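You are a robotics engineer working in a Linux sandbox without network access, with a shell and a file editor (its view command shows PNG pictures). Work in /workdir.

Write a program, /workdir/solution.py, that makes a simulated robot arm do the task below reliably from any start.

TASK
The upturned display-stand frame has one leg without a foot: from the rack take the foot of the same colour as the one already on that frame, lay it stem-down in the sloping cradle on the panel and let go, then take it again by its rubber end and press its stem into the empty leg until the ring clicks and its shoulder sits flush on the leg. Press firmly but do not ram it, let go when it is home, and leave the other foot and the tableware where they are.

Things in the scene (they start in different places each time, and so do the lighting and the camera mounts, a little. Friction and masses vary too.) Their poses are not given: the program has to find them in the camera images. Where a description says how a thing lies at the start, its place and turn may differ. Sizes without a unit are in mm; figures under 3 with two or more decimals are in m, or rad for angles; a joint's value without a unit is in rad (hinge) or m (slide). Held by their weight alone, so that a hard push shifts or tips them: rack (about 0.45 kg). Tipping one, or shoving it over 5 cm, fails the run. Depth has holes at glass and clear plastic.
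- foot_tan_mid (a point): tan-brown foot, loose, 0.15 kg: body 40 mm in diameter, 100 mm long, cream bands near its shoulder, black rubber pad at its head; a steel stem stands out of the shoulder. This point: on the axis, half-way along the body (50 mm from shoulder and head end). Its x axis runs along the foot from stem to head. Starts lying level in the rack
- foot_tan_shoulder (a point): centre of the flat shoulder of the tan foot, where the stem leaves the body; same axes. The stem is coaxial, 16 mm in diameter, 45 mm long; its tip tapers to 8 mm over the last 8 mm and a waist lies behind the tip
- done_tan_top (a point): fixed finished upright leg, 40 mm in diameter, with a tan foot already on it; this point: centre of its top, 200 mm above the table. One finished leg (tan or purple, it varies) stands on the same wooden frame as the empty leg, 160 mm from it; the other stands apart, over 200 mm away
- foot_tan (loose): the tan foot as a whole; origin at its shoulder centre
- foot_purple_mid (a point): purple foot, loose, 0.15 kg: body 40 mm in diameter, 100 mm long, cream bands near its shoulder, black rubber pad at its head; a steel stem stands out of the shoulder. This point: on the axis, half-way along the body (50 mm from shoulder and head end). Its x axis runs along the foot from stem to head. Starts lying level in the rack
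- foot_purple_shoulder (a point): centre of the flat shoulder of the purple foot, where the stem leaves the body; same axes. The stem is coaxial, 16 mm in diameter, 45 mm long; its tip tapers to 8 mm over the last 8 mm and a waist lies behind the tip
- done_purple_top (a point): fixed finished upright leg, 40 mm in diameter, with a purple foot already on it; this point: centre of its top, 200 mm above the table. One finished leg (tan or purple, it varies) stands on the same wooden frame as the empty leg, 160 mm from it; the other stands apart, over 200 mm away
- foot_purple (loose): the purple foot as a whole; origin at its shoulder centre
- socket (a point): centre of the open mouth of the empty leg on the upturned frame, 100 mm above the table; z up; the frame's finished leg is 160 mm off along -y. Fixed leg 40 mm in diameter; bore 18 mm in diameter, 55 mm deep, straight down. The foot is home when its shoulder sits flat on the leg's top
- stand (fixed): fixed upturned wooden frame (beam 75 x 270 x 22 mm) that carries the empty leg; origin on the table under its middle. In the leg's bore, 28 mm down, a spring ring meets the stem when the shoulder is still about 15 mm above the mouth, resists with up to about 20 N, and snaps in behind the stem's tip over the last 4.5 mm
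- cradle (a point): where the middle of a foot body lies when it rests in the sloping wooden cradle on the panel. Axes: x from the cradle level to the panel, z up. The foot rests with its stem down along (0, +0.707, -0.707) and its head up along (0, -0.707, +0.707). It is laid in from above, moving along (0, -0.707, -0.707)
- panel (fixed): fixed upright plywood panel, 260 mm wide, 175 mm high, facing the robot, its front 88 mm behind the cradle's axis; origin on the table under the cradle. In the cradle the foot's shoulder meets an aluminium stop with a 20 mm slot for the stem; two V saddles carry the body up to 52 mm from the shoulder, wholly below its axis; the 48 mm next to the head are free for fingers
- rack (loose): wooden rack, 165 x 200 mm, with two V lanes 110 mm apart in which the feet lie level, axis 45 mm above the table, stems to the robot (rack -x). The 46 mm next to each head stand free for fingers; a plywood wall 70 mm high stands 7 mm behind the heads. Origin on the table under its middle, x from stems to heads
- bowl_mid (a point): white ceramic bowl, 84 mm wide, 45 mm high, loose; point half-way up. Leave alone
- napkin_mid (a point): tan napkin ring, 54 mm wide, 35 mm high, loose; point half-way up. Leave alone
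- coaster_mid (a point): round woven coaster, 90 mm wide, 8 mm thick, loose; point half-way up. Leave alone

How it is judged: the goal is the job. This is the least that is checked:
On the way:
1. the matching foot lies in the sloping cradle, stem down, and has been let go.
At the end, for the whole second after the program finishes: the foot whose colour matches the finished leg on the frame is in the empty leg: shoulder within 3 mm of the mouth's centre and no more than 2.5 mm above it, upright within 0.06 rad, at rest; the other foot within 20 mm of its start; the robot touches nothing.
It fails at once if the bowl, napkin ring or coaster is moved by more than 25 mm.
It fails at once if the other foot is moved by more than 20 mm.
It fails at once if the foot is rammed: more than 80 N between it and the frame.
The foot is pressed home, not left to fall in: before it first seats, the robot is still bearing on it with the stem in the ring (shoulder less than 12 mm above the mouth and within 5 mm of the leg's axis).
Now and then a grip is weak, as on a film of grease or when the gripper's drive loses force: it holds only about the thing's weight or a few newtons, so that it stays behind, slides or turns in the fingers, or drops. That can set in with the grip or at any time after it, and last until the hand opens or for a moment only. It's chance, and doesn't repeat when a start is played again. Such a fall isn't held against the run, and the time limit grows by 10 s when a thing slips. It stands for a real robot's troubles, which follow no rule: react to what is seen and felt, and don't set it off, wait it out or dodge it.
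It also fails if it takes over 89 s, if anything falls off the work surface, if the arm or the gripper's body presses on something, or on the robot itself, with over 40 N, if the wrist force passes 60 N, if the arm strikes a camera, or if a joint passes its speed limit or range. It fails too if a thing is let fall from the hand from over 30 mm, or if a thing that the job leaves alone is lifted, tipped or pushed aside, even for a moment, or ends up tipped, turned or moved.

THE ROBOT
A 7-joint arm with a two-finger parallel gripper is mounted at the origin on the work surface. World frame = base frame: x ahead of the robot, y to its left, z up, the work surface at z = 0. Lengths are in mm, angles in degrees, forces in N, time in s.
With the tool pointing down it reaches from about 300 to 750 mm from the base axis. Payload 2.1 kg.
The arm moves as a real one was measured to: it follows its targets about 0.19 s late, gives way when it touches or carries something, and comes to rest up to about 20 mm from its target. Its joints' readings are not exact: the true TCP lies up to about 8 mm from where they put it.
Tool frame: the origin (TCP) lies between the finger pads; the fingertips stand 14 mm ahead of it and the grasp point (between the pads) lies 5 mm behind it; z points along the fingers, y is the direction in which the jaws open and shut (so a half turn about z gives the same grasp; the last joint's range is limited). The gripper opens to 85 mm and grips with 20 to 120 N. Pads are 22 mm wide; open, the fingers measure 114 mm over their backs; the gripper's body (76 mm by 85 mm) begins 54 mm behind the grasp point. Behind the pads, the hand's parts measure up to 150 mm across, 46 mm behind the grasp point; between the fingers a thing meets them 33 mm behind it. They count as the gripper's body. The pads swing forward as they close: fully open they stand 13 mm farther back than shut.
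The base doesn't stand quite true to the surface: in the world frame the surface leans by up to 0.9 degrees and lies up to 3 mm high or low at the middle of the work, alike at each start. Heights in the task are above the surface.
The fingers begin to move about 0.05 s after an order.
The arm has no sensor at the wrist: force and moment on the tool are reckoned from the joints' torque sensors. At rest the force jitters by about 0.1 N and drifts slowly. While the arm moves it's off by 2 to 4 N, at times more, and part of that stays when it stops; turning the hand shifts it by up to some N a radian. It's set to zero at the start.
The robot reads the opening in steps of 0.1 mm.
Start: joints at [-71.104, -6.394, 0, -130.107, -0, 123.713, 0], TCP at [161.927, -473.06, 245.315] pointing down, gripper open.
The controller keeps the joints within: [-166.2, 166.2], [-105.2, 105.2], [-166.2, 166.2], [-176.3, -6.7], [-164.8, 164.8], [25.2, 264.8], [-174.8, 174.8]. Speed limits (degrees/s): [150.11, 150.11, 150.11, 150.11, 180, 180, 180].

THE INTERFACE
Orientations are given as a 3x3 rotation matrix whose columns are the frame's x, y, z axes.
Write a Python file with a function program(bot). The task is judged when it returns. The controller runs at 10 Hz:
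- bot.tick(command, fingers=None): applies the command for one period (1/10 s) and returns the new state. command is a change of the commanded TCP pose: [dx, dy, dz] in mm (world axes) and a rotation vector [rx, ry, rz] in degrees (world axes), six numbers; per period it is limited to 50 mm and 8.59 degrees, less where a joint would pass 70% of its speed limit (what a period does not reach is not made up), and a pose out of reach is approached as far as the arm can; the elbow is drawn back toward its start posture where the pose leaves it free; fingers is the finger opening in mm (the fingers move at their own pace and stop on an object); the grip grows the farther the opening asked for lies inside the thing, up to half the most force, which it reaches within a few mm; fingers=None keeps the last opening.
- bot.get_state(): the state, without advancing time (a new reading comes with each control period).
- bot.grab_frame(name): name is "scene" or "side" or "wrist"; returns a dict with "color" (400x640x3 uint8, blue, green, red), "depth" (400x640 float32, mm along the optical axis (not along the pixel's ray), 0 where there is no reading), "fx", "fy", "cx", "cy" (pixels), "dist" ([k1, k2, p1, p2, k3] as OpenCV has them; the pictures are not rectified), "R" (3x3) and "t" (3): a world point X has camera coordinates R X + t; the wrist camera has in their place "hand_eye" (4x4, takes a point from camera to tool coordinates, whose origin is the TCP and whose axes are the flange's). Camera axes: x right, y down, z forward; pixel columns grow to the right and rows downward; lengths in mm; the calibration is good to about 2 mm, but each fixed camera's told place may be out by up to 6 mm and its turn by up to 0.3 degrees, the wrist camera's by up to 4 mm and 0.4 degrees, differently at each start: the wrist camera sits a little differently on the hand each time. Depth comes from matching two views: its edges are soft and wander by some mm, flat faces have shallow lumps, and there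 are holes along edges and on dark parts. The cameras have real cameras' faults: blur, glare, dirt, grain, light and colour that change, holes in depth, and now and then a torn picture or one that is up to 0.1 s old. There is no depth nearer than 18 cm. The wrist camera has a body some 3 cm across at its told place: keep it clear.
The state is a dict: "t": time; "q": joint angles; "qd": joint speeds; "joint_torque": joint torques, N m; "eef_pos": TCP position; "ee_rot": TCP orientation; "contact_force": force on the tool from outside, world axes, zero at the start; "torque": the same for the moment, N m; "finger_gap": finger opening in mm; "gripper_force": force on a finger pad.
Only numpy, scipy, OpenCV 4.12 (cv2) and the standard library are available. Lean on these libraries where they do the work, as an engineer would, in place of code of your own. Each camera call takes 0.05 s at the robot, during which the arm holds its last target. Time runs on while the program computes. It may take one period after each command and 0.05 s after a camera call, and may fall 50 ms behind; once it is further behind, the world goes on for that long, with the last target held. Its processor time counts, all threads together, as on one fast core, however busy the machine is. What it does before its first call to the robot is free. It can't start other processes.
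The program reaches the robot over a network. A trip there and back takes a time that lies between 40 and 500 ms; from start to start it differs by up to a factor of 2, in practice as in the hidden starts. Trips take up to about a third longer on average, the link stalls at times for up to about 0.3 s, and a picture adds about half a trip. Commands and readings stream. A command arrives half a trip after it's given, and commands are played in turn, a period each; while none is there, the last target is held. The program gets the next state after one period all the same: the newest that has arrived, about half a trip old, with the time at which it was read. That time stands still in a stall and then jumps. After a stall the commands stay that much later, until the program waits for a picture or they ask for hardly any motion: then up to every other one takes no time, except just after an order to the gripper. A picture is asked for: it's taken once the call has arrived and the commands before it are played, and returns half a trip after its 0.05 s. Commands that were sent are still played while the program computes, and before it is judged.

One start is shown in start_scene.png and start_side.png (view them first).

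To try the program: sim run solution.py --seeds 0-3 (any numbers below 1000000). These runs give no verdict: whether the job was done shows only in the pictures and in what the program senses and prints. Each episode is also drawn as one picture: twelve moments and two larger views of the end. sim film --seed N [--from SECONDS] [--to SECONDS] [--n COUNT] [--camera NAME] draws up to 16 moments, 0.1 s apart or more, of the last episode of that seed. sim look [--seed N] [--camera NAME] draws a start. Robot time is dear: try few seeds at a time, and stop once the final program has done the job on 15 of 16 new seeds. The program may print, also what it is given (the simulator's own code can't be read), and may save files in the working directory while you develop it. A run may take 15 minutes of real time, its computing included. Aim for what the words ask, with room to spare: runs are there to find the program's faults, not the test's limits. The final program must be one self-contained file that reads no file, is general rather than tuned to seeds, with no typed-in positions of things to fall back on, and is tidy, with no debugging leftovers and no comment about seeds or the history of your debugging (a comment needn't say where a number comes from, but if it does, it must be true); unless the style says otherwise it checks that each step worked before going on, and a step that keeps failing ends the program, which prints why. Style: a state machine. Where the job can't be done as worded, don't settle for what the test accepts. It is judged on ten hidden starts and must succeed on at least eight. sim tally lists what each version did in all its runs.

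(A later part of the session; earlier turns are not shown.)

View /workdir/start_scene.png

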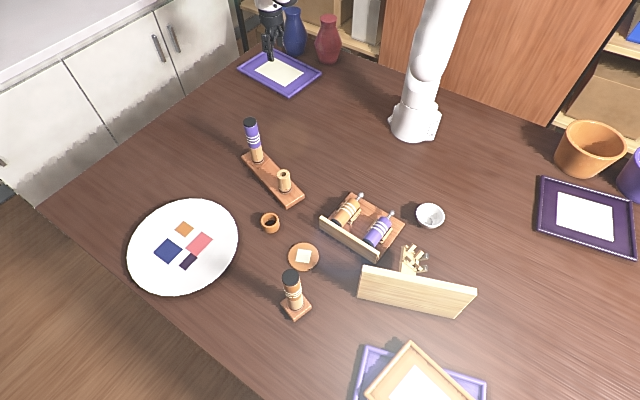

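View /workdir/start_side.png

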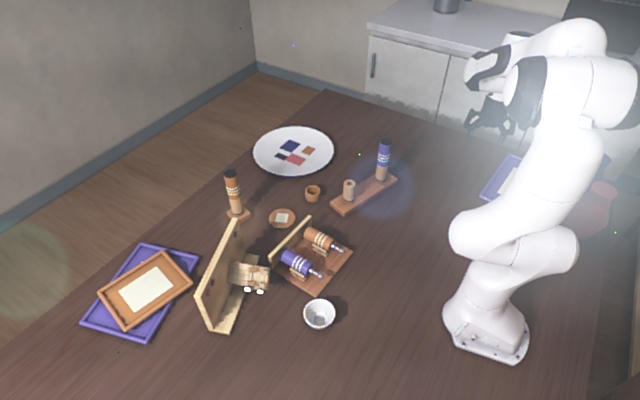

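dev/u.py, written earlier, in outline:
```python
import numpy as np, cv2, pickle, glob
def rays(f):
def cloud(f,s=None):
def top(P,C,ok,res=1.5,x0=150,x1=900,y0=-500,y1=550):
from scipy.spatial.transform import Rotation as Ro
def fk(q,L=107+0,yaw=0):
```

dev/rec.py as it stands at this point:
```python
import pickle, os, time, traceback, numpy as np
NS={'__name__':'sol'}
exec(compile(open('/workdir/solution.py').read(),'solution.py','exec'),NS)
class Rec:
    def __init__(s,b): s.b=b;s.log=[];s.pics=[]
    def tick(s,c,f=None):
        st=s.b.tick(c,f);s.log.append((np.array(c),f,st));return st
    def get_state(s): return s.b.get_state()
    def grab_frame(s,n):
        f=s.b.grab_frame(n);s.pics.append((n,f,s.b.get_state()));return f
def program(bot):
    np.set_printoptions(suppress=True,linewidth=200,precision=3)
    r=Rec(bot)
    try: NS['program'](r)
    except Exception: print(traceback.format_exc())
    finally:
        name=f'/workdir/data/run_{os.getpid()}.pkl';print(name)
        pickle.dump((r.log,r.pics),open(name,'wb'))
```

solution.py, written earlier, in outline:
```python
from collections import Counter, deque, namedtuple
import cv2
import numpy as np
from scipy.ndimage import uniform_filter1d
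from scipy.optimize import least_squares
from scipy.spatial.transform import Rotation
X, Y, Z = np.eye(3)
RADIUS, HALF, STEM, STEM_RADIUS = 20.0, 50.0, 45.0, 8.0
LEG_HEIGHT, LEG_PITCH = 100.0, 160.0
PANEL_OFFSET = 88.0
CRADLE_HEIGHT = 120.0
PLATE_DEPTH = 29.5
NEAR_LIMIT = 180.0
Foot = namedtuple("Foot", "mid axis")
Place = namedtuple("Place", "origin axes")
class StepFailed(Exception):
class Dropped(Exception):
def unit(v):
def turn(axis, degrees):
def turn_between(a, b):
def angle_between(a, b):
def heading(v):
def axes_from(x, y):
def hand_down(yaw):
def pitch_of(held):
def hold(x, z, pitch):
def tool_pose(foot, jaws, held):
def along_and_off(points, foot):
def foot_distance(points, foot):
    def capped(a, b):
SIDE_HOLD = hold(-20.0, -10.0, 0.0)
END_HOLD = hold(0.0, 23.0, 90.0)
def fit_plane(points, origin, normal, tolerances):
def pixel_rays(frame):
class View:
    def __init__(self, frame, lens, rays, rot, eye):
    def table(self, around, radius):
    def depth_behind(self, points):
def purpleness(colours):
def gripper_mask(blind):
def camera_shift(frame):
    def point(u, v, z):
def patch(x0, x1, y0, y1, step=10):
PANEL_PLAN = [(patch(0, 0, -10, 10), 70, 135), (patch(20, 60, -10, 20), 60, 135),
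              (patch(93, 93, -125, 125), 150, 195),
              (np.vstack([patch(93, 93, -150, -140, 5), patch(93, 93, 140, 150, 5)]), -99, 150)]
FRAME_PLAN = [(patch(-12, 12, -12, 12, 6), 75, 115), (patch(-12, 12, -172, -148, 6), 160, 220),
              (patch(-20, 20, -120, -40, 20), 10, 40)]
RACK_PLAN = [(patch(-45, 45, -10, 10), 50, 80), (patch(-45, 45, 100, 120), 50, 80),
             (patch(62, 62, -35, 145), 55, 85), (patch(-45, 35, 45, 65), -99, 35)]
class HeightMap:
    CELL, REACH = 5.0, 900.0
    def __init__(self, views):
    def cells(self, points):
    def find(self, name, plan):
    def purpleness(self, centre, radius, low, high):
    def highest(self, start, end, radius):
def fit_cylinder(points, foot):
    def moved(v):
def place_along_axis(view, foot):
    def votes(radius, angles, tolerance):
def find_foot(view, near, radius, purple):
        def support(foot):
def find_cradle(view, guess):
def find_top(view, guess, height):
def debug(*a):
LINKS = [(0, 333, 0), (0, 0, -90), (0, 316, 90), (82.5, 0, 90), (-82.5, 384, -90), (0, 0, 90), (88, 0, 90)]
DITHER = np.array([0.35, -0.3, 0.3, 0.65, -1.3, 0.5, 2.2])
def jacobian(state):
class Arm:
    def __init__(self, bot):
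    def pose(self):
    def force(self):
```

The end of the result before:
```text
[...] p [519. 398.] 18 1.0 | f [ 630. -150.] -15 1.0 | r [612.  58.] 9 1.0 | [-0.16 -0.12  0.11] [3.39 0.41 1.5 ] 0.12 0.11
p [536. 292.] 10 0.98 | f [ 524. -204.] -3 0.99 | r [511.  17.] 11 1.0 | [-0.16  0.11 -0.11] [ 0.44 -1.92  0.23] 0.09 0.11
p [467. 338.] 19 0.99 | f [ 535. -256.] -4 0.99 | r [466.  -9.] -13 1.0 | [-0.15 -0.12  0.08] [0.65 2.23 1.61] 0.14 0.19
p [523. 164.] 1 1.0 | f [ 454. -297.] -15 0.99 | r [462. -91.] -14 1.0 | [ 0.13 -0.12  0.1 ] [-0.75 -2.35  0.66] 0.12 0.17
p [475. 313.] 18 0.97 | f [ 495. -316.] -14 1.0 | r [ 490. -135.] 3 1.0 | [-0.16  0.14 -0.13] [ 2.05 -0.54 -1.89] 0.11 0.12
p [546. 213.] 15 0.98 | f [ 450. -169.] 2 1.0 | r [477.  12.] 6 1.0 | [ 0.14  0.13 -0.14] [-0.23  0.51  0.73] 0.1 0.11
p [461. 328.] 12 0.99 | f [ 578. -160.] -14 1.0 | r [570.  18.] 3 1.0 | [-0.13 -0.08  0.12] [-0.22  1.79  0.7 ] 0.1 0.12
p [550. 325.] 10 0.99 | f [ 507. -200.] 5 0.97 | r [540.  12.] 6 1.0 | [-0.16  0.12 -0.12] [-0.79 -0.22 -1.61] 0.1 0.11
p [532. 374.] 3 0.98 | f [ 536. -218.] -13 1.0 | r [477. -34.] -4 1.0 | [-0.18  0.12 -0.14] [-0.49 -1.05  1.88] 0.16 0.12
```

```bash
cd /workdir; cat > dev/t_ik.py <<'E'
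from u import *
import sys;sys.path.insert(0,'.')
import solution as S
def go(q,P,Rr,n=40):
    p0,R0,_=fk(q,266.4);rv=Ro.from_matrix(Rr@R0.T).as_rotvec()
    for u in np.r_[np.linspace(0,1,n),np.ones(15)]:
        for it in range(2):
            p,R,J=fk(q,266.4);e=np.r_[(p0+u*(P-p0)-p)/1000,(Ro.from_rotvec(u*rv)*Ro.from_matrix(R0@R.T)).as_rotvec()]
            Ji=np.linalg.pinv(J);q=q+np.degrees(Ji@e)
        q=q+.06*(np.eye(7)-Ji@J)@(-q*np.array([0,0,1,0,0,0,0]))
    return q
for x,y,yaw in((519,398,18),(532,374,3),(550,400,0),(555,410,25),(456,368,2),(440,400,0),(431,276,10),(440,160,25),(440,160,0),(550,160,25)):
    ax=S.turn(S.Z,yaw);rest=S.Foot(np.array([x,y,120.]),ax@S.unit(S.Z-S.Y));jaws=-ax[:,0];out=ax@S.unit(S.Z+S.Y)
    q=go(np.array([-5,5,0,-130,0,135,0.]),np.array([500,0,240.]),S.hand_down(0))
    p,R=S.tool_pose(rest,jaws,S.SIDE_HOLD);p2,R2=S.tool_pose(rest,jaws,S.END_HOLD)
    print(x,y,yaw)
    for P,Rr in((p+100*out+85*jaws,R),(p+70*out,R),(p,R),(p2+50*rest.axis+55*out,R2),(p2,R2)):
        q=go(q,P,Rr);print('   ',q.round(),end='')
    print()
E
python3 dev/t_ik.py; sim run dev/rec.py --seeds 0-0
```

```text
519 398 18
    [ 52.  35.   9. -83. -36.  84. 141.]    [ 53.  48.   1. -65. -36.  84. 131.]    [ 50.  45.  -0. -77. -37.  94. 134.]    [  15.   21.    9. -108.   51.  121.   65.]    [  21.   27.    2. -108.   57.  124.   57.]
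532 374 3
    [ 52.  47.   6. -63. -30.  73. 145.]    [ 50.  63.  -0. -38. -31.  68. 134.]    [ 46.  52.   0. -65. -31.  84. 139.]    [  15.   15.    9. -118.   59.  132.   68.]    [  21.   22.    2. -118.   67.  135.   58.]
550 400 0
    [  219.  2393.  -950.  1659.  -418. -1738.   883.]    [  789.  2096.   175.  1826. -3615.  -972.  1740.]    [  956.  2071.    89.  1785. -3547. -1019.  1921.]    [  895.  2103.    47.  1865. -3414.  -951.  1907.]    [  915.  2105.    14.  1865. -3379.  -950.  1888.]
555 410 25
    [ 51.  35.   8. -84. -41.  89. 135.]    [ 52.  50.   1. -62. -39.  88. 125.]    [ 49.  48.  -0. -73. -41.  97. 128.]    [ 13.  31.  11. -93.  44. 113.  66.]    [ 20.  36.   2. -93.  50. 115.  59.]
456 368 2
    [ 53.  37.   9. -80. -27.  76. 153.]    [ 53.  45.   0. -70. -27.  78. 144.]    [ 50.  40.  -0. -85. -28.  89. 147.]    [  24.    3.    2. -132.   66.  135.   65.]    [  26.   12.    1. -132.   75.  138.   53.]
440 400 0
    [ 56.  43.   8. -69. -25.  71. 155.]    [ 55.  51.   0. -59. -25.  72. 146.]    [ 52.  44.   0. -78. -26.  84. 149.]    [  29.    3.    3. -133.   70.  140.   67.]    [  31.   12.    1. -133.   80.  143.   54.]
431 276 10
    [  44.   16.   15. -114.  -31.   90.  151.]    [  50.   24.    1. -104.  -33.   94.  144.]    [  47.   24.   -0. -113.  -36.  103.  145.]    [  20.   -2.   -6. -137.   57.  123.   56.]    [  16.    8.   -1. -138.   63.  128.   46.]
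440 160 25
    [  26.   -9.   24. -146.  -40.  111.  137.]    [  40.    5.    3. -133.  -47.  112.  137.]    [  37.    9.   -1. -136.  -54.  120.  140.]    [   7.    5.   -8. -127.   42.  104.   43.]    [   1.   13.   -1. -128.   43.  111.   37.]
440 160 0
    [  34.    8.   14. -124.  -30.   94.  151.]    [  39.   16.    1. -116.  -33.   98.  145.]    [  36.   17.   -1. -124.  -37.  107.  147.]    [  11.   -7.  -11. -143.   54.  121.   54.]    [   2.    3.   -2. -143.   61.  126.   43.]
550 160 25
    [  26.    4.   14. -132.  -48.  112.  133.]    [  34.   17.    2. -117.  -50.  113.  129.]    [  30.   21.   -1. -119.  -55.  121.  132.]    [  -4.   22.    3. -103.   39.   99.   48.]    [  -1.   29.    1. -104.   41.  105.   43.]
seed 0: ran (53.03 s, 1.04 s of it while the program computed)
  peaks (forces smoothed over 0.04 s; joint_speed as a share of its limit): {'wrist_N': 25.8, 'joint_speed': 0.7}
  printed:
      0.0 s  survey
    survey [523.026 212.5     0.   ] 9.947 [ 473.929 -337.5    100.   ] [ 456.167 -146.5     45.   ] 0.15 [0.11062548498753937, -0.12990268094657983]
      0.9 s  locate
    shift [-3.148 -2.22  -3.588]
    foot [ 456.889 -156.63    51.689] [ 0.988 -0.151 -0.006] 0.982 0.035 4636
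      4.1 s  pick
    settle 7.475 21 [-1.037  0.565  0.623  0.152  0.108  0.12 ] [-3.009  1.795  4.909  0.022 -0.006 -0.051]
    settle 10.167 12 [ 0.194  0.04  -0.883  0.096  0.125 -0.082] [ 1.857 -0.349 -0.677 -0.033 -0.086 -0.097]
    closed 10.875 38.481 59.882 [-4.108 -0.339  2.14 ]
    in hand [-22.473   0.645  -9.779] [1.    0.003 0.005]
     13.0 s  carry
    moving [-1.684 10.442 16.238 -1.452 -2.894  0.201]
    cradle [524.608 212.806   7.351] -0.881 1886 9.101 [0.012 0.009 1.   ]
     16.6 s  lay
    settle 20.083 17 [-0.838 -0.284 -0.239  0.029 -0.015  0.071] [-4.64   2.228  9.233  0.685 -0.676 -0.174]
    laid 22.15 [-3.923 -0.679  6.421] [-2.853 -0.484  2.178]
     23.6 s  inspect
    moving [-2.759 10.603  2.493  0.471 -0.02   0.895]
    foot [525.836 208.692 129.701] [ 0.118 -0.699  0.705] 0.949 0.056 2433
    rest err [4.634 1.031 1.362] [1.    0.004 0.01 ]
     26.6 s  regrasp
    settle 29.217 15 [ 0.507  0.207  0.347 -0.213  0.52  -0.341] [ 1.872  3.965  2.368  0.256  1.279 -0.117]
    settle 33.233 24 [-1.093 -0.482  1.203 -0.217  0.458  0.12 ] [-3.278  2.161  5.609 -0.27  -0.155 -0.608]
    closed 34.042 38.279 61.205 [ 0.651 -0.165  0.537]
    in hand [ 1.113  0.951 24.28 ] [ 0.002 -0.008 -1.   ]
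     36.2 s  align
    moving [11.271 10.082  3.721  0.454 -0.364  1.33 ]
    top [ 469.204 -343.594   18.282] 99.554 0.436 [0.011 0.003 1.   ]
     39.9 s  insert
    settle 42.442 14 [0.18  0.174 0.341 0.18  0.005 0.128] [-4.142  5.75   8.105 -0.48  -1.069 -0.734]
    press 44.275 16.5 [ -1.923  -1.567 -38.219] [0.487 0.738 0.051] [ 1.392 -3.821  1.089]
    press 44.375 15.0 [ -0.888  -2.271 -34.831] [0.423 0.741 0.038] [0.453 1.134 3.858]
    press 44.483 13.5 [ -1.468  -1.665 -31.645] [0.359 0.752 0.043] [ 0.964 -4.006  2.101]
    press 44.567 12.0 [ -0.757  -2.262 -29.166] [0.296 0.738 0.043] [0.059 0.344 2.693]
    press 44.65 10.5 [ -0.996  -2.078 -27.558] [0.303 0.766 0.041] [ 0.695 -1.518  0.904]
    press 44.742 9.0 [ -0.997  -2.032 -25.099] [0.26  0.746 0.036] [ 0.394 -0.262  2.875]
    press 44.858 7.5 [ -1.077  -2.018 -23.742] [0.245 0.761 0.03 ] [ 1.116 -1.815  1.205]
    press 44.983 6.0 [ -0.682  -2.378 -21.723] [0.281 0.816 0.025] [ 0.329 -0.832  4.046]
    press 45.092 4.5 [ -1.511  -1.55  -20.084] [0.248 0.821 0.014] [ 2.107 -4.422  2.971]
    press 45.175 3.0 [ -0.712  -2.347 -19.173] [0.252 0.849 0.008] [ 1.67  -0.326  3.486]
    press 45.258 1.5 [ -1.083  -2.174 -18.579] [0.309 0.916 0.006] [ 1.681 -2.627  1.353]
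    press 45.317 0.0 [ -1.253  -1.63  -17.405] [0.278 0.876 0.005] [ 0.316 -3.174  0.579]
    press 45.467 -1.5 [ -0.837  -2.474 -17.09 ] [0.313 0.95  0.006] [ 0.829 -1.131 -2.459]
    press 45.558 -3.0 [ -0.549  -1.793 -16.206] [0.371 1.032 0.016] [ 0.919 -0.766  0.282]
    press 45.658 -4.5 [ -0.606  -2.46  -16.252] [0.4   1.067 0.015] [ 0.495 -0.474 -3.346]
    press 45.775 -6.0 [ -0.359  -1.92  -15.202] [0.441 1.114 0.008] [-0.384  0.482 -0.613]
    press 45.817 -7.5 [ -0.422  -2.323 -15.262] [0.468 1.139 0.009] [-0.4    0.404 -2.265]
    press 45.958 -9.0 [ -0.157  -1.587 -14.473] [0.487 1.16  0.016] [-1.153 -0.845 -2.869]
    press 46.067 -10.5 [ -0.452  -2.005 -14.147] [0.504 1.178 0.012] [-0.705 -0.876 -5.337]
    press 46.183 -12.0 [ -0.317  -2.079 -13.588] [ 0.54   1.22  -0.013] [-0.609  0.998 -1.616]
    press 46.258 -13.5 [ -0.71   -2.039 -13.176] [ 0.549  1.227 -0.027] [-0.321 -0.744 -6.343]
    press 46.383 -15.0 [ -0.434  -2.171 -12.147] [ 0.559  1.238 -0.033] [-0.183  1.13  -1.192]
    press 46.475 -16.5 [ -1.286  -1.601 -10.076] [ 0.518  1.185 -0.038] [ 1.414 -3.553 -0.984]
    press 46.592 -18.0 [-0.836 -2.406 -4.58 ] [ 0.462  1.13  -0.034] [ 0.992 -1.793  3.317]
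    press 46.658 -19.5 [-0.548 -2.669 -2.633] [ 0.465  1.147 -0.031] [-1.085 -0.051 -8.691]
    press 46.792 -21.0 [-0.524 -2.735 -2.847] [ 0.477  1.144 -0.041] [-0.337 -0.42  -3.806]
    press 46.883 -22.5 [-0.579 -2.32  -2.536] [ 0.478  1.138 -0.037] [ -0.666  -3.438 -10.741]
    press 46.983 -24.0 [-0.479 -2.701 -2.798] [ 0.494  1.152 -0.039] [-1.362  0.379 -4.976]
    press 47.075 -25.5 [-0.529 -2.347 -2.496] [ 0.516  1.162 -0.034] [ -1.53   -2.574 -11.75 ]
    press 47.183 -27.0 [-0.453 -2.704 -2.74 ] [ 0.533  1.174 -0.032] [-2.305  0.925 -6.902]
    press 47.275 -28.5 [-0.502 -2.345 -2.456] [ 0.55   1.186 -0.034] [ -2.808  -1.94  -14.265]
    press 47.375 -30.0 [-0.463 -2.689 -2.679] [ 0.559  1.201 -0.034] [-2.444  1.708 -9.444]
    press 47.467 -31.5 [-0.473 -2.353 -2.425] [ 0.578  1.213 -0.03 ] [ -2.41   -0.924 -14.85 ]
    press 47.533 -33.0 [-0.409 -2.397 -2.478] [ 0.578  1.212 -0.017] [ -2.056  -0.644 -13.145]
    press 47.667 -34.5 [-0.464 -2.332 -2.343] [ 0.593  1.225 -0.017] [ -2.321  -0.816 -16.697]
    press 47.758 -36.0 [-0.389 -2.569 -2.546] [ 0.617  1.252 -0.024] [ -2.476   2.037 -13.798]
    press 47.858 -37.5 [-0.439 -2.387 -2.329] [ 0.635  1.268 -0.027] [ -2.602  -0.086 -17.781]
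    press 47.942 -39.0 [-0.329 -2.449 -2.429] [ 0.649  1.276 -0.025] [ -2.872   0.494 -16.637]
    press 48.083 -40.5 [-0.399 -2.254 -2.181] [ 0.659  1.291 -0.028] [ -3.107  -1.037 -21.638]
    press 48.158 -42.0 [-0.313 -2.591 -2.446] [ 0.684  1.315 -0.036] [ -2.803   2.461 -16.88 ]
    press 48.283 -43.5 [-0.336 -2.269 -2.166] [ 0.703  1.334 -0.035] [ -3.456   0.209 -23.682]
    top [ 469.756 -343.16    18.516] 199.501 0.287 [0.012 0.004 1.   ]
    /workdir/data/run_7602.pkl
seed 0 drawn, picture: /workdir/pics/film_28_0.png
1 run
```

View /workdir/pics/film_28_0.png

```bash
cd /workdir; cat > dev/show.py <<'E'
from u import *
import sys
log,pics=pickle.load(open(sys.argv[1],'rb'))
im=[]
for i,(n,f,s) in enumerate(pics):
    if n!='wrist' and (i<2 or len(sys.argv)<3):continue
    c=f['color'].copy();cv2.drawContours(c,[k for k in cv2.findContours((f['depth']==0).astype(np.uint8),cv2.RETR_LIST,cv2.CHAIN_APPROX_NONE)[0] if len(k)>12],-1,(0,255,0),1)
    cv2.putText(c,f"{i} t={s['t']:.1f} gap={s['finger_gap']:.1f}",(5,20),0,.6,(0,0,255),2);im.append(c)
while len(im)%3:im.append(im[0]*0)
cv2.imwrite('m.png',np.vstack([np.hstack(im[i:i+3]) for i in range(0,len(im),3)]))
t=[l[2]['t'] for l in log]
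cmd=np.cumsum([l[0][:3] for l in log],0)+pics[0][2]['eef_pos'];cm=(cmd[1:]+cmd[:-1])/2;P=np.array([l[2]['eef_pos'] for l in log])
plot([('pos',t,P),('cmd-pos',t[5:],np.clip(cm[:-4]-P[5:],-20,20)),('F',t,[l[2]['contact_force'] for l in log]),('qd',t,[l[2]['qd'] for l in log]),('gap,grip',t,[[l[2]['finger_gap'],l[2]['gripper_force']] for l in log]),('tq',t,[l[2]['torque'] for l in log])],'m2.png',1900,200)
E
python3 dev/show.py data/run_7602.pkl
```

View /workdir/m.png

View /workdir/m2.png

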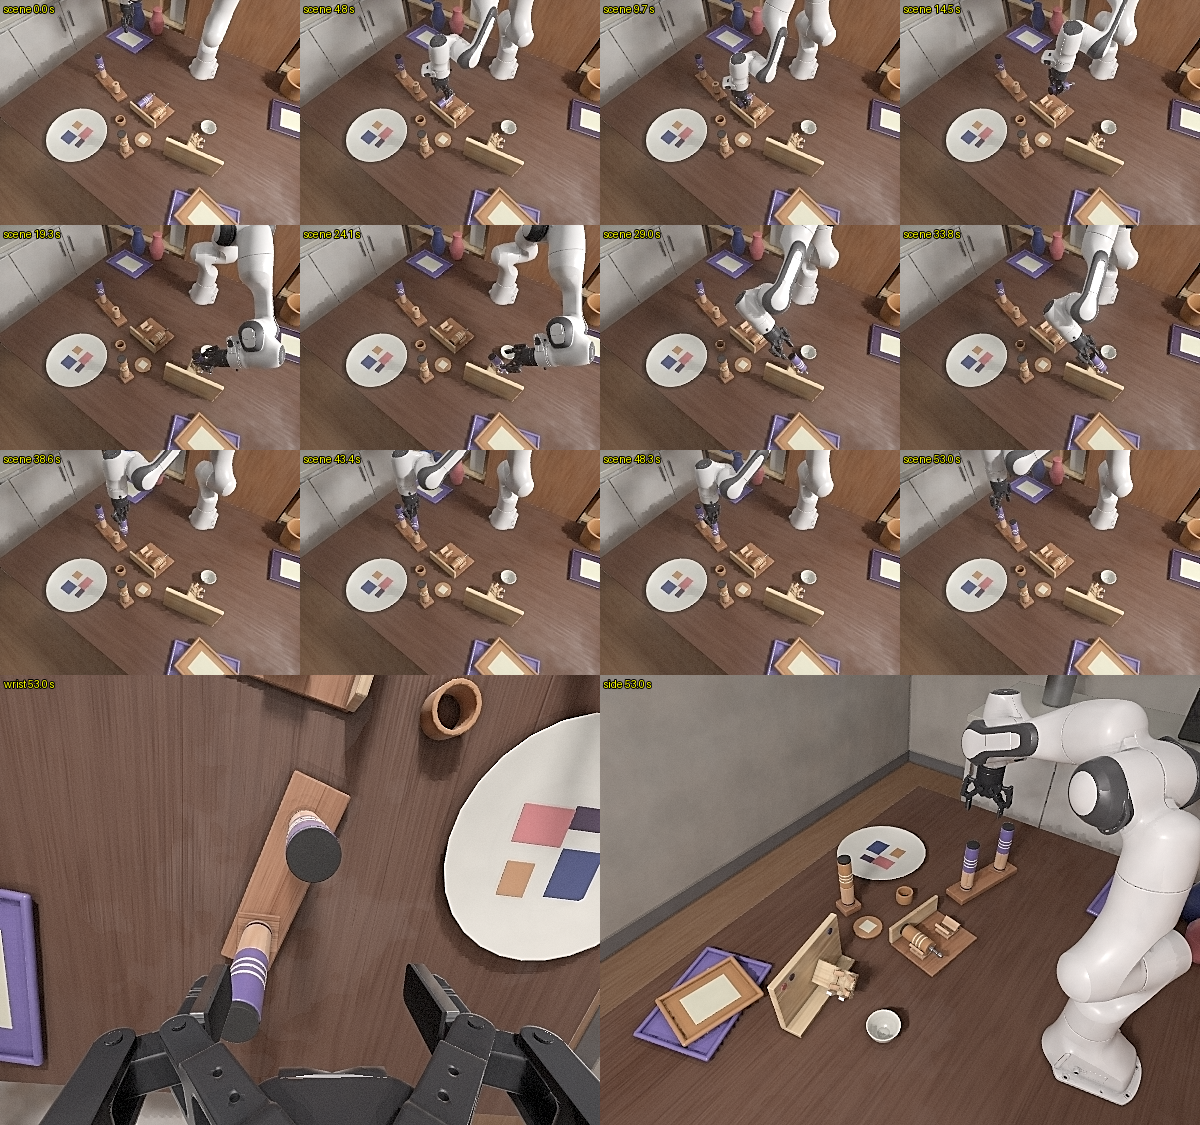

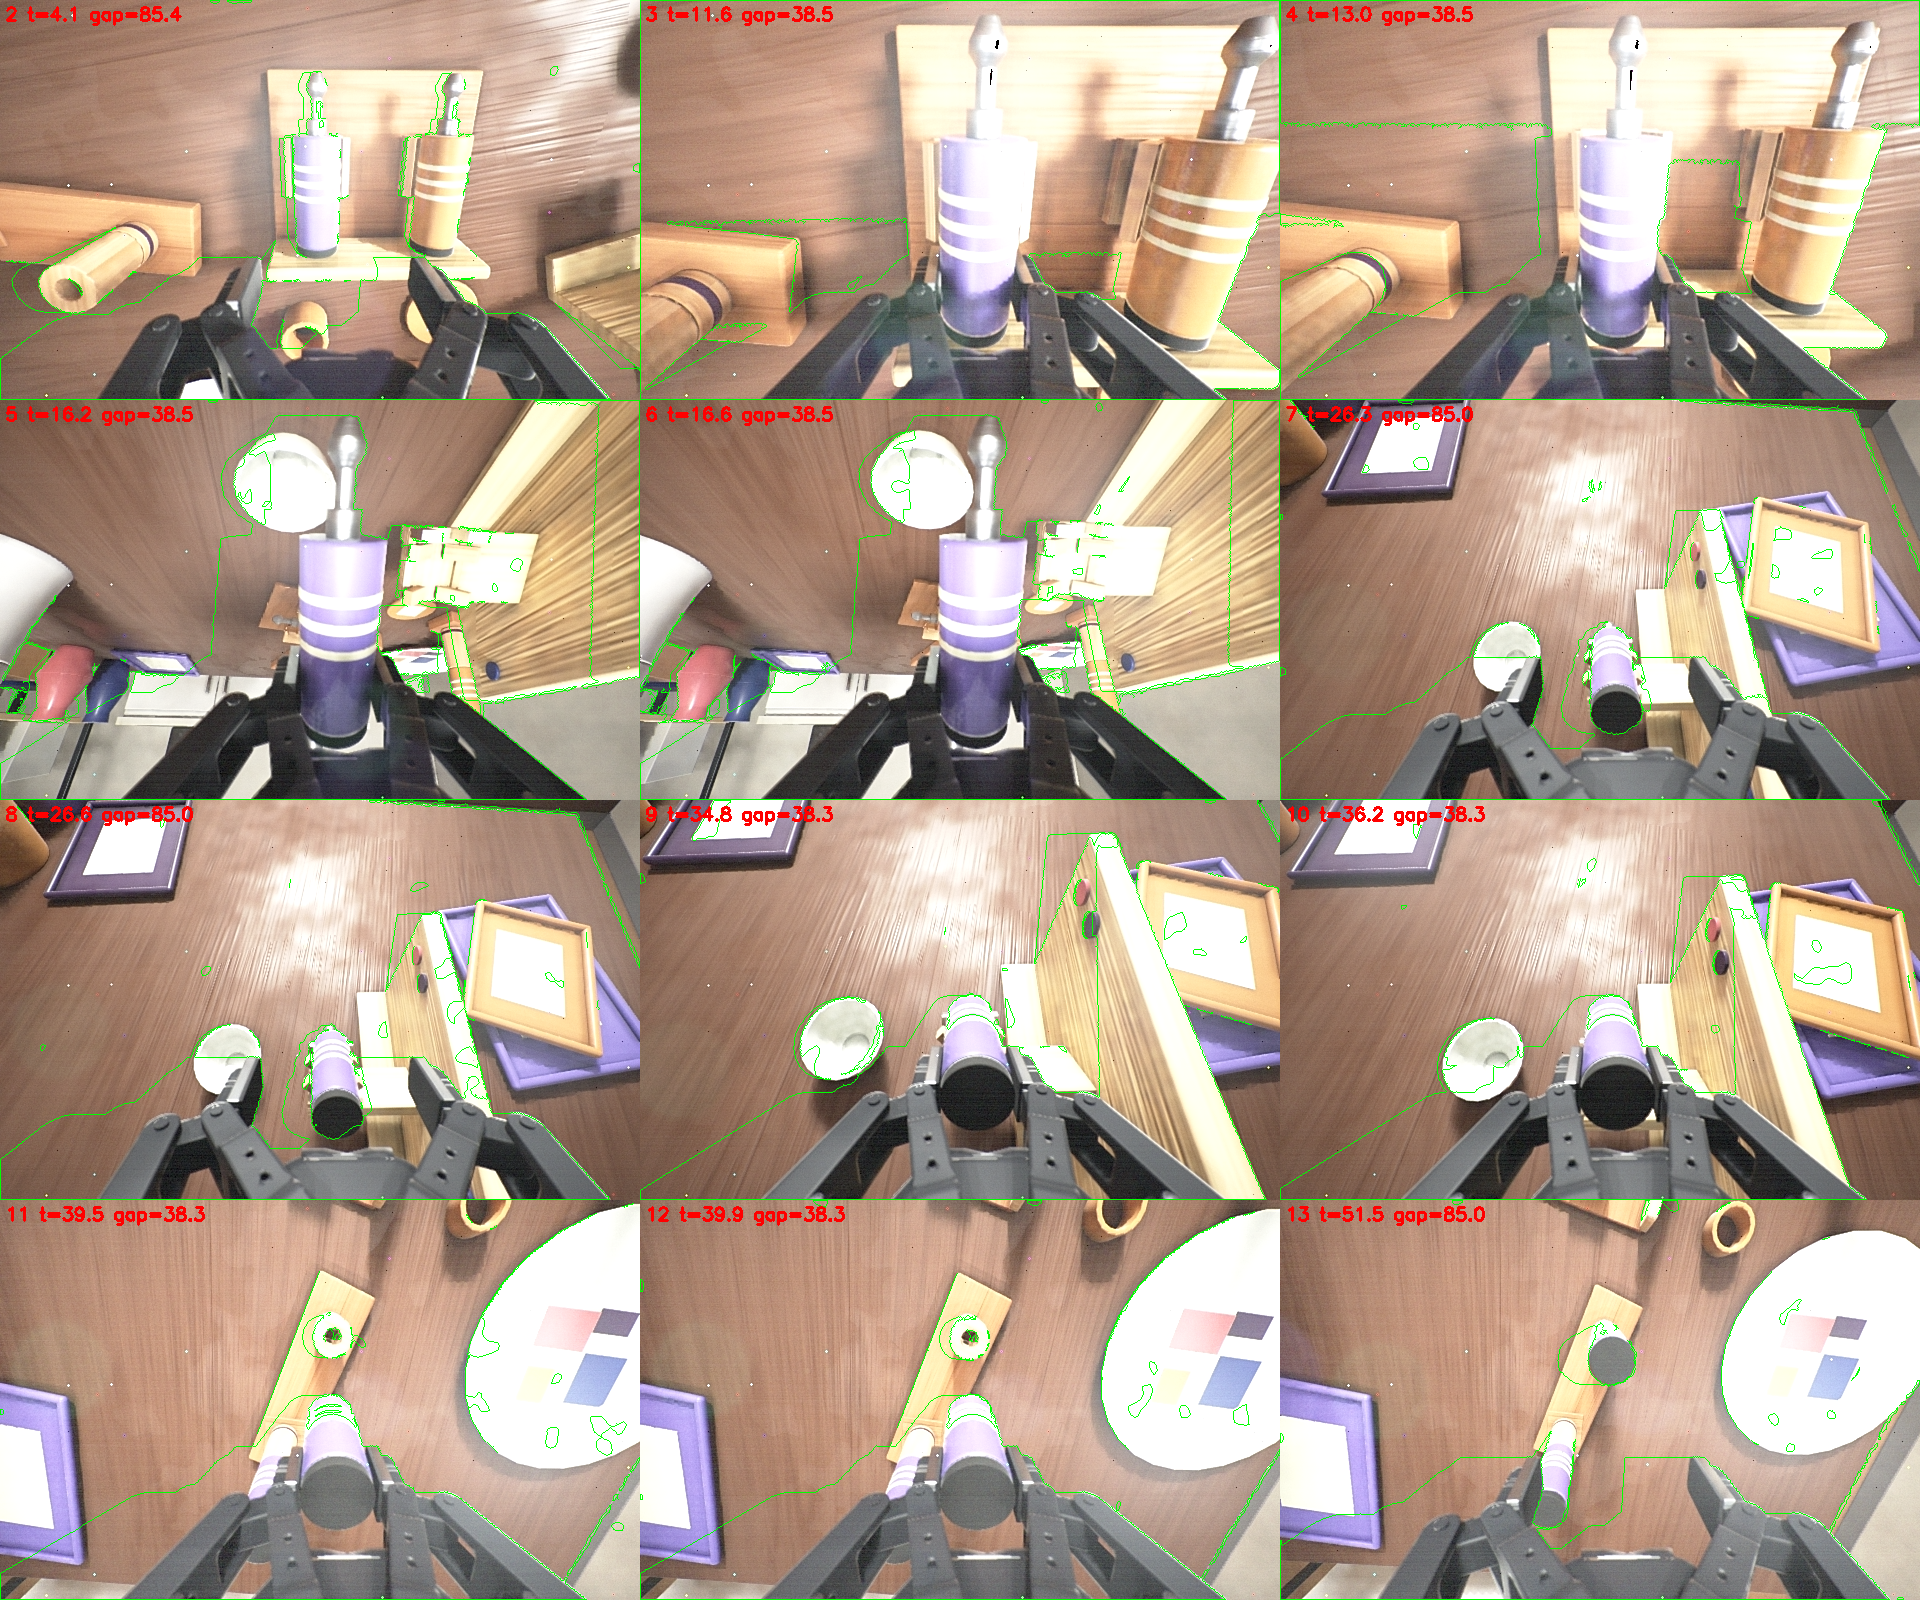

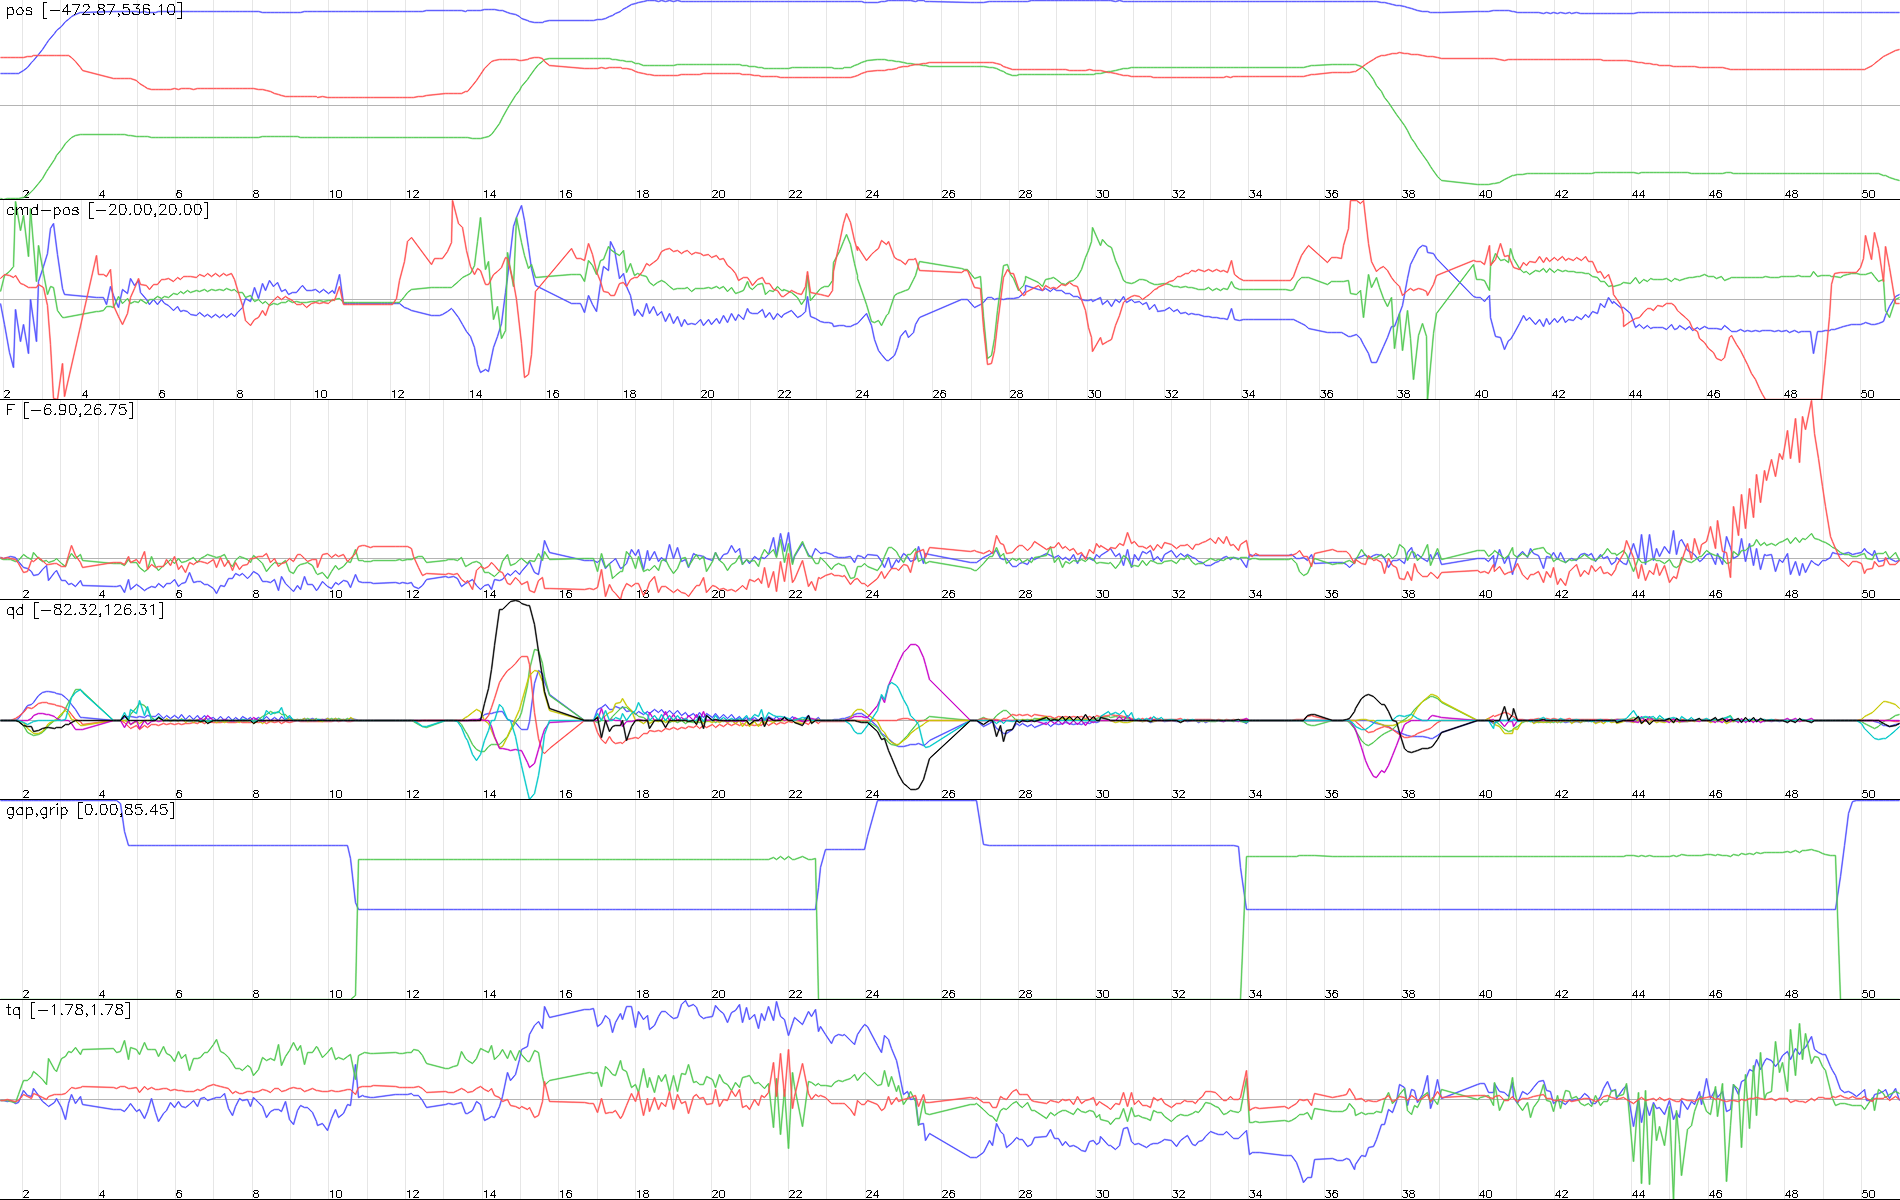

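```bash
cd /workdir; cat > dev/t_held.py <<'E'
from u import *
import sys,time;sys.path.insert(0,'.')
import solution as S
log,pics=pickle.load(open('data/run_7602.pkl','rb'))
shift=np.array([-1.24,-1.37,0.39])
def view(i):
    n,f,s=pics[i];m=f['hand_eye'];R=s['ee_rot']
    return S.View(f,*S.pixel_rays(f),R@m[:3,:3],s['eef_pos']+R@(m[:3]@np.append(shift,1))),s
v,s=view(5)
m=S.gripper_mask(~v.valid)
eye=(v.eye-s['eef_pos'])@s['ee_rot']
for row in list(range(14,150,4))+[160,180,200,220,235]:
    u=340+m[row,340:].argmin();r=(v.rays[row,u]*.5+v.rays[row,u-1]*.5)@v.rot.T@s['ee_rot']
    # tangent to a circle about the line y=0,z=-9
    d=r[1:]/np.linalg.norm(r[1:]);w=np.array([0,-9.])-eye[1:];t=w@d/np.linalg.norm(r[1:])
    print(row,u,round((eye+t*r)[0],1),round(abs(w[0]*d[1]-w[1]*d[0]),1),end=' | ')
print()
print(S.find_foot(view(2)[0],np.array([456,-150,45.]),75,True))
c=S.find_cradle(view(6)[0],S.Place(np.array([523,212.5,0]),S.turn(S.Z,10)))
f=S.find_foot(view(8)[0],c.origin+120*S.Z,75,True)
ax=S.axes_from(c.axes@S.unit(S.Z-S.Y),-c.axes[:,0]);print((f.mid-c.origin-120*c.axes[:,2])@ax,f.axis@ax)
s=pics[9][2];print('held',(f.mid-s['eef_pos'])@s['ee_rot'])
for i in(11,12):t,up,l=S.find_top(view(i)[0],np.array([474,-337,100.]),100)
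s=[l[2] for l in log if 47.5<l[2]['t']<47.9][0];print('socket in tool at seat',(t-s['eef_pos'])@s['ee_rot'])
E
python3 dev/t_held.py
```

```text
14 340 -116.9 0.9 | 18 359 -115.3 6.6 | 22 360 -114.0 7.1 | 26 361 -112.7 7.5 | 30 363 -111.4 8.4 | 34 364 -110.0 8.8 | 38 365 -108.7 9.3 | 42 367 -107.3 10.2 | 46 367 -106.0 10.3 | 50 366 -104.6 9.9 | 54 366 -103.3 10.0 | 58 363 -102.0 8.9 | 62 360 -100.6 7.8 | 66 358 -99.2 7.0 | 70 357 -97.8 6.7 | 74 356 -96.4 6.3 | 78 356 -94.9 6.4 | 82 356 -93.5 6.5 | 86 355 -92.0 6.1 | 90 355 -90.5 6.2 | 94 356 -89.0 6.7 | 98 355 -87.5 6.3 | 102 355 -85.9 6.4 | 106 354 -84.4 6.0 | 110 362 -82.8 9.5 | 114 362 -81.3 9.6 | 118 362 -79.7 9.7 | 122 361 -78.1 9.3 | 126 361 -76.5 9.4 | 130 361 -74.9 9.5 | 134 361 -73.2 9.6 | 138 384 -71.9 19.6 | 142 403 -70.7 27.6 | 146 402 -69.1 27.4 | 160 408 -63.7 30.4 | 180 398 -54.9 27.1 | 200 403 -46.5 30.1 | 220 380 -35.3 20.6 | 235 378 -27.6 20.2 | 
foot [ 459.32 -155.     48.2 ] [ 0.99 -0.15 -0.01] 0.982 0.035 4634
Foot(mid=array([ 459.32, -155.  ,   48.2 ]), axis=array([ 0.99, -0.15, -0.01]))
cradle [526.56 213.11   6.36] -4.762 1885 9.086 [0.01 0.01 1.  ]
foot [527.6  209.79 125.82] [ 0.12 -0.7   0.7 ] 0.954 0.056 2441
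[-0.75  1.05  0.07] [1.   0.   0.01]
held [ 3.36 -0.98 27.6 ]
top [ 473.71 -343.21   18.35] 99.411 0.334 [0.01 0.   1.  ]
top [ 471.4  -345.45   18.28] 99.554 0.436 [0.01 0.   1.  ]
socket in tool at seat [ 2.54  2.06 80.21]
```

```bash
cd /workdir; cat >> dev/t_held.py <<'E'
X,Y,Z=np.eye(3)
def dist(points,foot):
    s,r=S.along_and_off(points,foot)
    def capped(a,b): return np.hypot(np.maximum(a,0),np.maximum(b,0))+np.minimum(np.maximum(a,b),0)
    stem=np.interp(-s-50,[12,12.5,27,33,37,45],[8,5,5,8,8,4])
    return np.minimum(capped(np.abs(s)-50,r-20),capped(np.abs(s+50)-45,r-stem))
def held(v,s,g,free):
    pos,rot=s['eef_pos'],s['ee_rot']
    P=(v.points-pos)@rot
    on=v.valid&(np.abs(P[...,1])<25)&(np.linalg.norm(P,axis=2)<135)
    m=S.gripper_mask(~v.valid|on)
    e=max(cv2.findContours(m.astype(np.uint8),cv2.RETR_EXTERNAL,cv2.CHAIN_APPROX_NONE)[0],key=len)[:,0]
    e=e[(e[:,0]>335)&(e[:,0]<400)&(e[:,1]<236)&(e[:,1]>1)];e=e[::len(e)//70+1]
    L=(v.eye-pos)@rot+(v.rays[e[:,1],e[:,0]]@v.rot.T@rot)[:,None]*np.arange(75,280,1.5)[:,None]
    pts=P[cv2.erode(on.astype(np.uint8),np.ones((5,5)))>0];pts=pts[::len(pts)//70+1]
    def mk(p): return S.Foot(np.array([p[0],p[3]*free,p[1]]),S.turn(Y,p[2])[:,0])
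    def res(p):
        f=mk(p);return np.r_[dist(L,f).min(1),dist(pts,f),0.3*(p-g)]
    t=time.process_time()
    r=S.least_squares(res,g,loss='cauchy',f_scale=1,xtol=1e-3,ftol=1e-3)
    print(len(e),len(pts),r.x,np.percentile(np.abs(r.fun),[50,80]),np.median(r.fun[:len(e)]),r.nfev,time.process_time()-t)
for free in(0,1):
  for i in(5,6):held(*view(i),np.array([-22,-9,0,0.]),free)
  for i in(9,10,11,12):held(*view(i),np.array([0,24,90,0.]),free)
E
python3 dev/t_held.py | tail -12
```

```text
59 0 [-21.16 -10.72  -5.3    0.  ] [0.59 4.68] 0.19586535662697813 8 0.025079931000000055
65 0 [-21.12  -8.94  -7.31   0.  ] [0.64 3.97] 0.26893333777486284 12 0.028495984999999946
50 61 [ 3.41 27.15 88.27  0.  ] [0.48 0.97] 0.7391771802985385 10 0.022629844999999982
48 57 [ 3.22 33.81 90.01  0.  ] [0.29 0.58] 0.10180675589951882 18 0.03372015499999992
47 58 [ 1.71 35.01 91.63  0.  ] [0.28 0.64] 0.18208718271750257 11 0.024166971000000093
47 60 [ 2.6  32.95 89.68  0.  ] [0.23 0.57] 0.05809858873270457 18 0.0315339830000001
59 0 [-20.95  -7.91  -2.21  -1.17] [0.46 4.63] 0.0586419084432066 11 0.0198042850000002
65 0 [-20.67  -8.15  -3.18  -0.95] [0.7  4.17] 0.11606532877757836 8 0.015903162999999942
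50 61 [ 3.5  25.83 88.22 -0.6 ] [0.52 0.93] 0.30383760284069083 8 0.01244310500000001
48 57 [ 3.59 31.53 89.17 -0.22] [0.28 0.62] 0.026421435401863036 15 0.022896908999999965
47 58 [ 1.94 34.46 91.26 -0.24] [0.32 0.61] 0.05608875726426987 11 0.02042170600000004
47 60 [ 2.74 32.05 89.29  0.01] [0.26 0.61] 0.12983064514327936 12 0.02265775999999997
```

```bash
cd /workdir; cat > dev/t_top.py <<'E'
from u import *
log,pics=pickle.load(open('data/run_7602.pkl','rb'))
ims=[]
for i,u0,v0 in((11,330,137),(12,330,137),(13,332,160)):
    n,f,s=pics[i];d=f['depth'][v0-35:v0+35,u0-35:u0+35];P=cloud(f,s)[v0-35:v0+35,u0-35:u0+35,2]
    top=np.percentile(P[d>0],95)
    h=cv2.applyColorMap(np.clip((P-top+20)*10,0,255).astype(np.uint8),cv2.COLORMAP_TURBO);h[d==0]=255
    ims.append(np.vstack([cv2.resize(x,None,fx=8,fy=8,interpolation=cv2.INTER_NEAREST) for x in(f['color'][v0-35:v0+35,u0-35:u0+35],h)]))
    print(np.where(d>0,P-top,np.nan)[35].round())
cv2.imwrite('m.png',np.hstack(ims))
E
python3 dev/t_top.py
```

View /workdir/m.png

```text
[ -80.  -79.  -77.  -77.  -77.  -79.  -78.   nan   nan   nan   nan   nan   nan   nan   nan   nan   nan   nan   -1.   -2.    0.   -1.   -2.   -2.    0.   -1.
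   -0.   -4.  -26.   nan  -51.  -50.  -51.   nan  -51.  -51.  -53.   nan   nan   nan  -28.  -26.  -25.  -24.   nan  -10.   -4.    0.   nan    0.   -1.   -1.
   -0.   -0.   -2.   -1.   -0.   nan   nan   nan   nan   nan   nan   nan   nan -101. -102. -101. -102. -100.]
[ -79.  -78.  -79.  -79.   nan   nan   nan   nan   nan   nan   nan   nan   nan   nan   nan   nan   -1.   -0.    0.    0.    0.    0.   -0.   -0.   -1.   nan
   nan  -51.  -55.  -55.  -54.  -55.  -56.  -55.  -55.   nan   nan   nan  -26.  -27.   nan   nan   nan   nan   -1.   -1.   -1.   -0.   -0.   -0.   -1.   -0.
   -5.   nan   nan  -74.  -77.  -77.  -77.  -80.  -85.  -94. -100. -100. -100. -100. -101. -100. -100. -101.]
[  nan   nan   nan   nan   nan   nan   nan   nan   nan   nan   nan   -0.    1.    0.   -1.   -0.   -1.    0.   -0.    1.   -2.   -1.   -1.   -2.   -0.   -0.
   -1.   -1.   -2.   -1.   -0.   -1.   -1.   -1.   -1.   -0.   -1.   -1.   -1.   -1.   -1.   -1.   -1.    0.   -0.   -2.   -0.   -1.   -2.    0.   -2.   -1.
   -1.   -0.   -1.   -2.   nan   nan   nan -200. -201. -201. -201. -202. -201. -200. -201. -200. -203. -201.]
```

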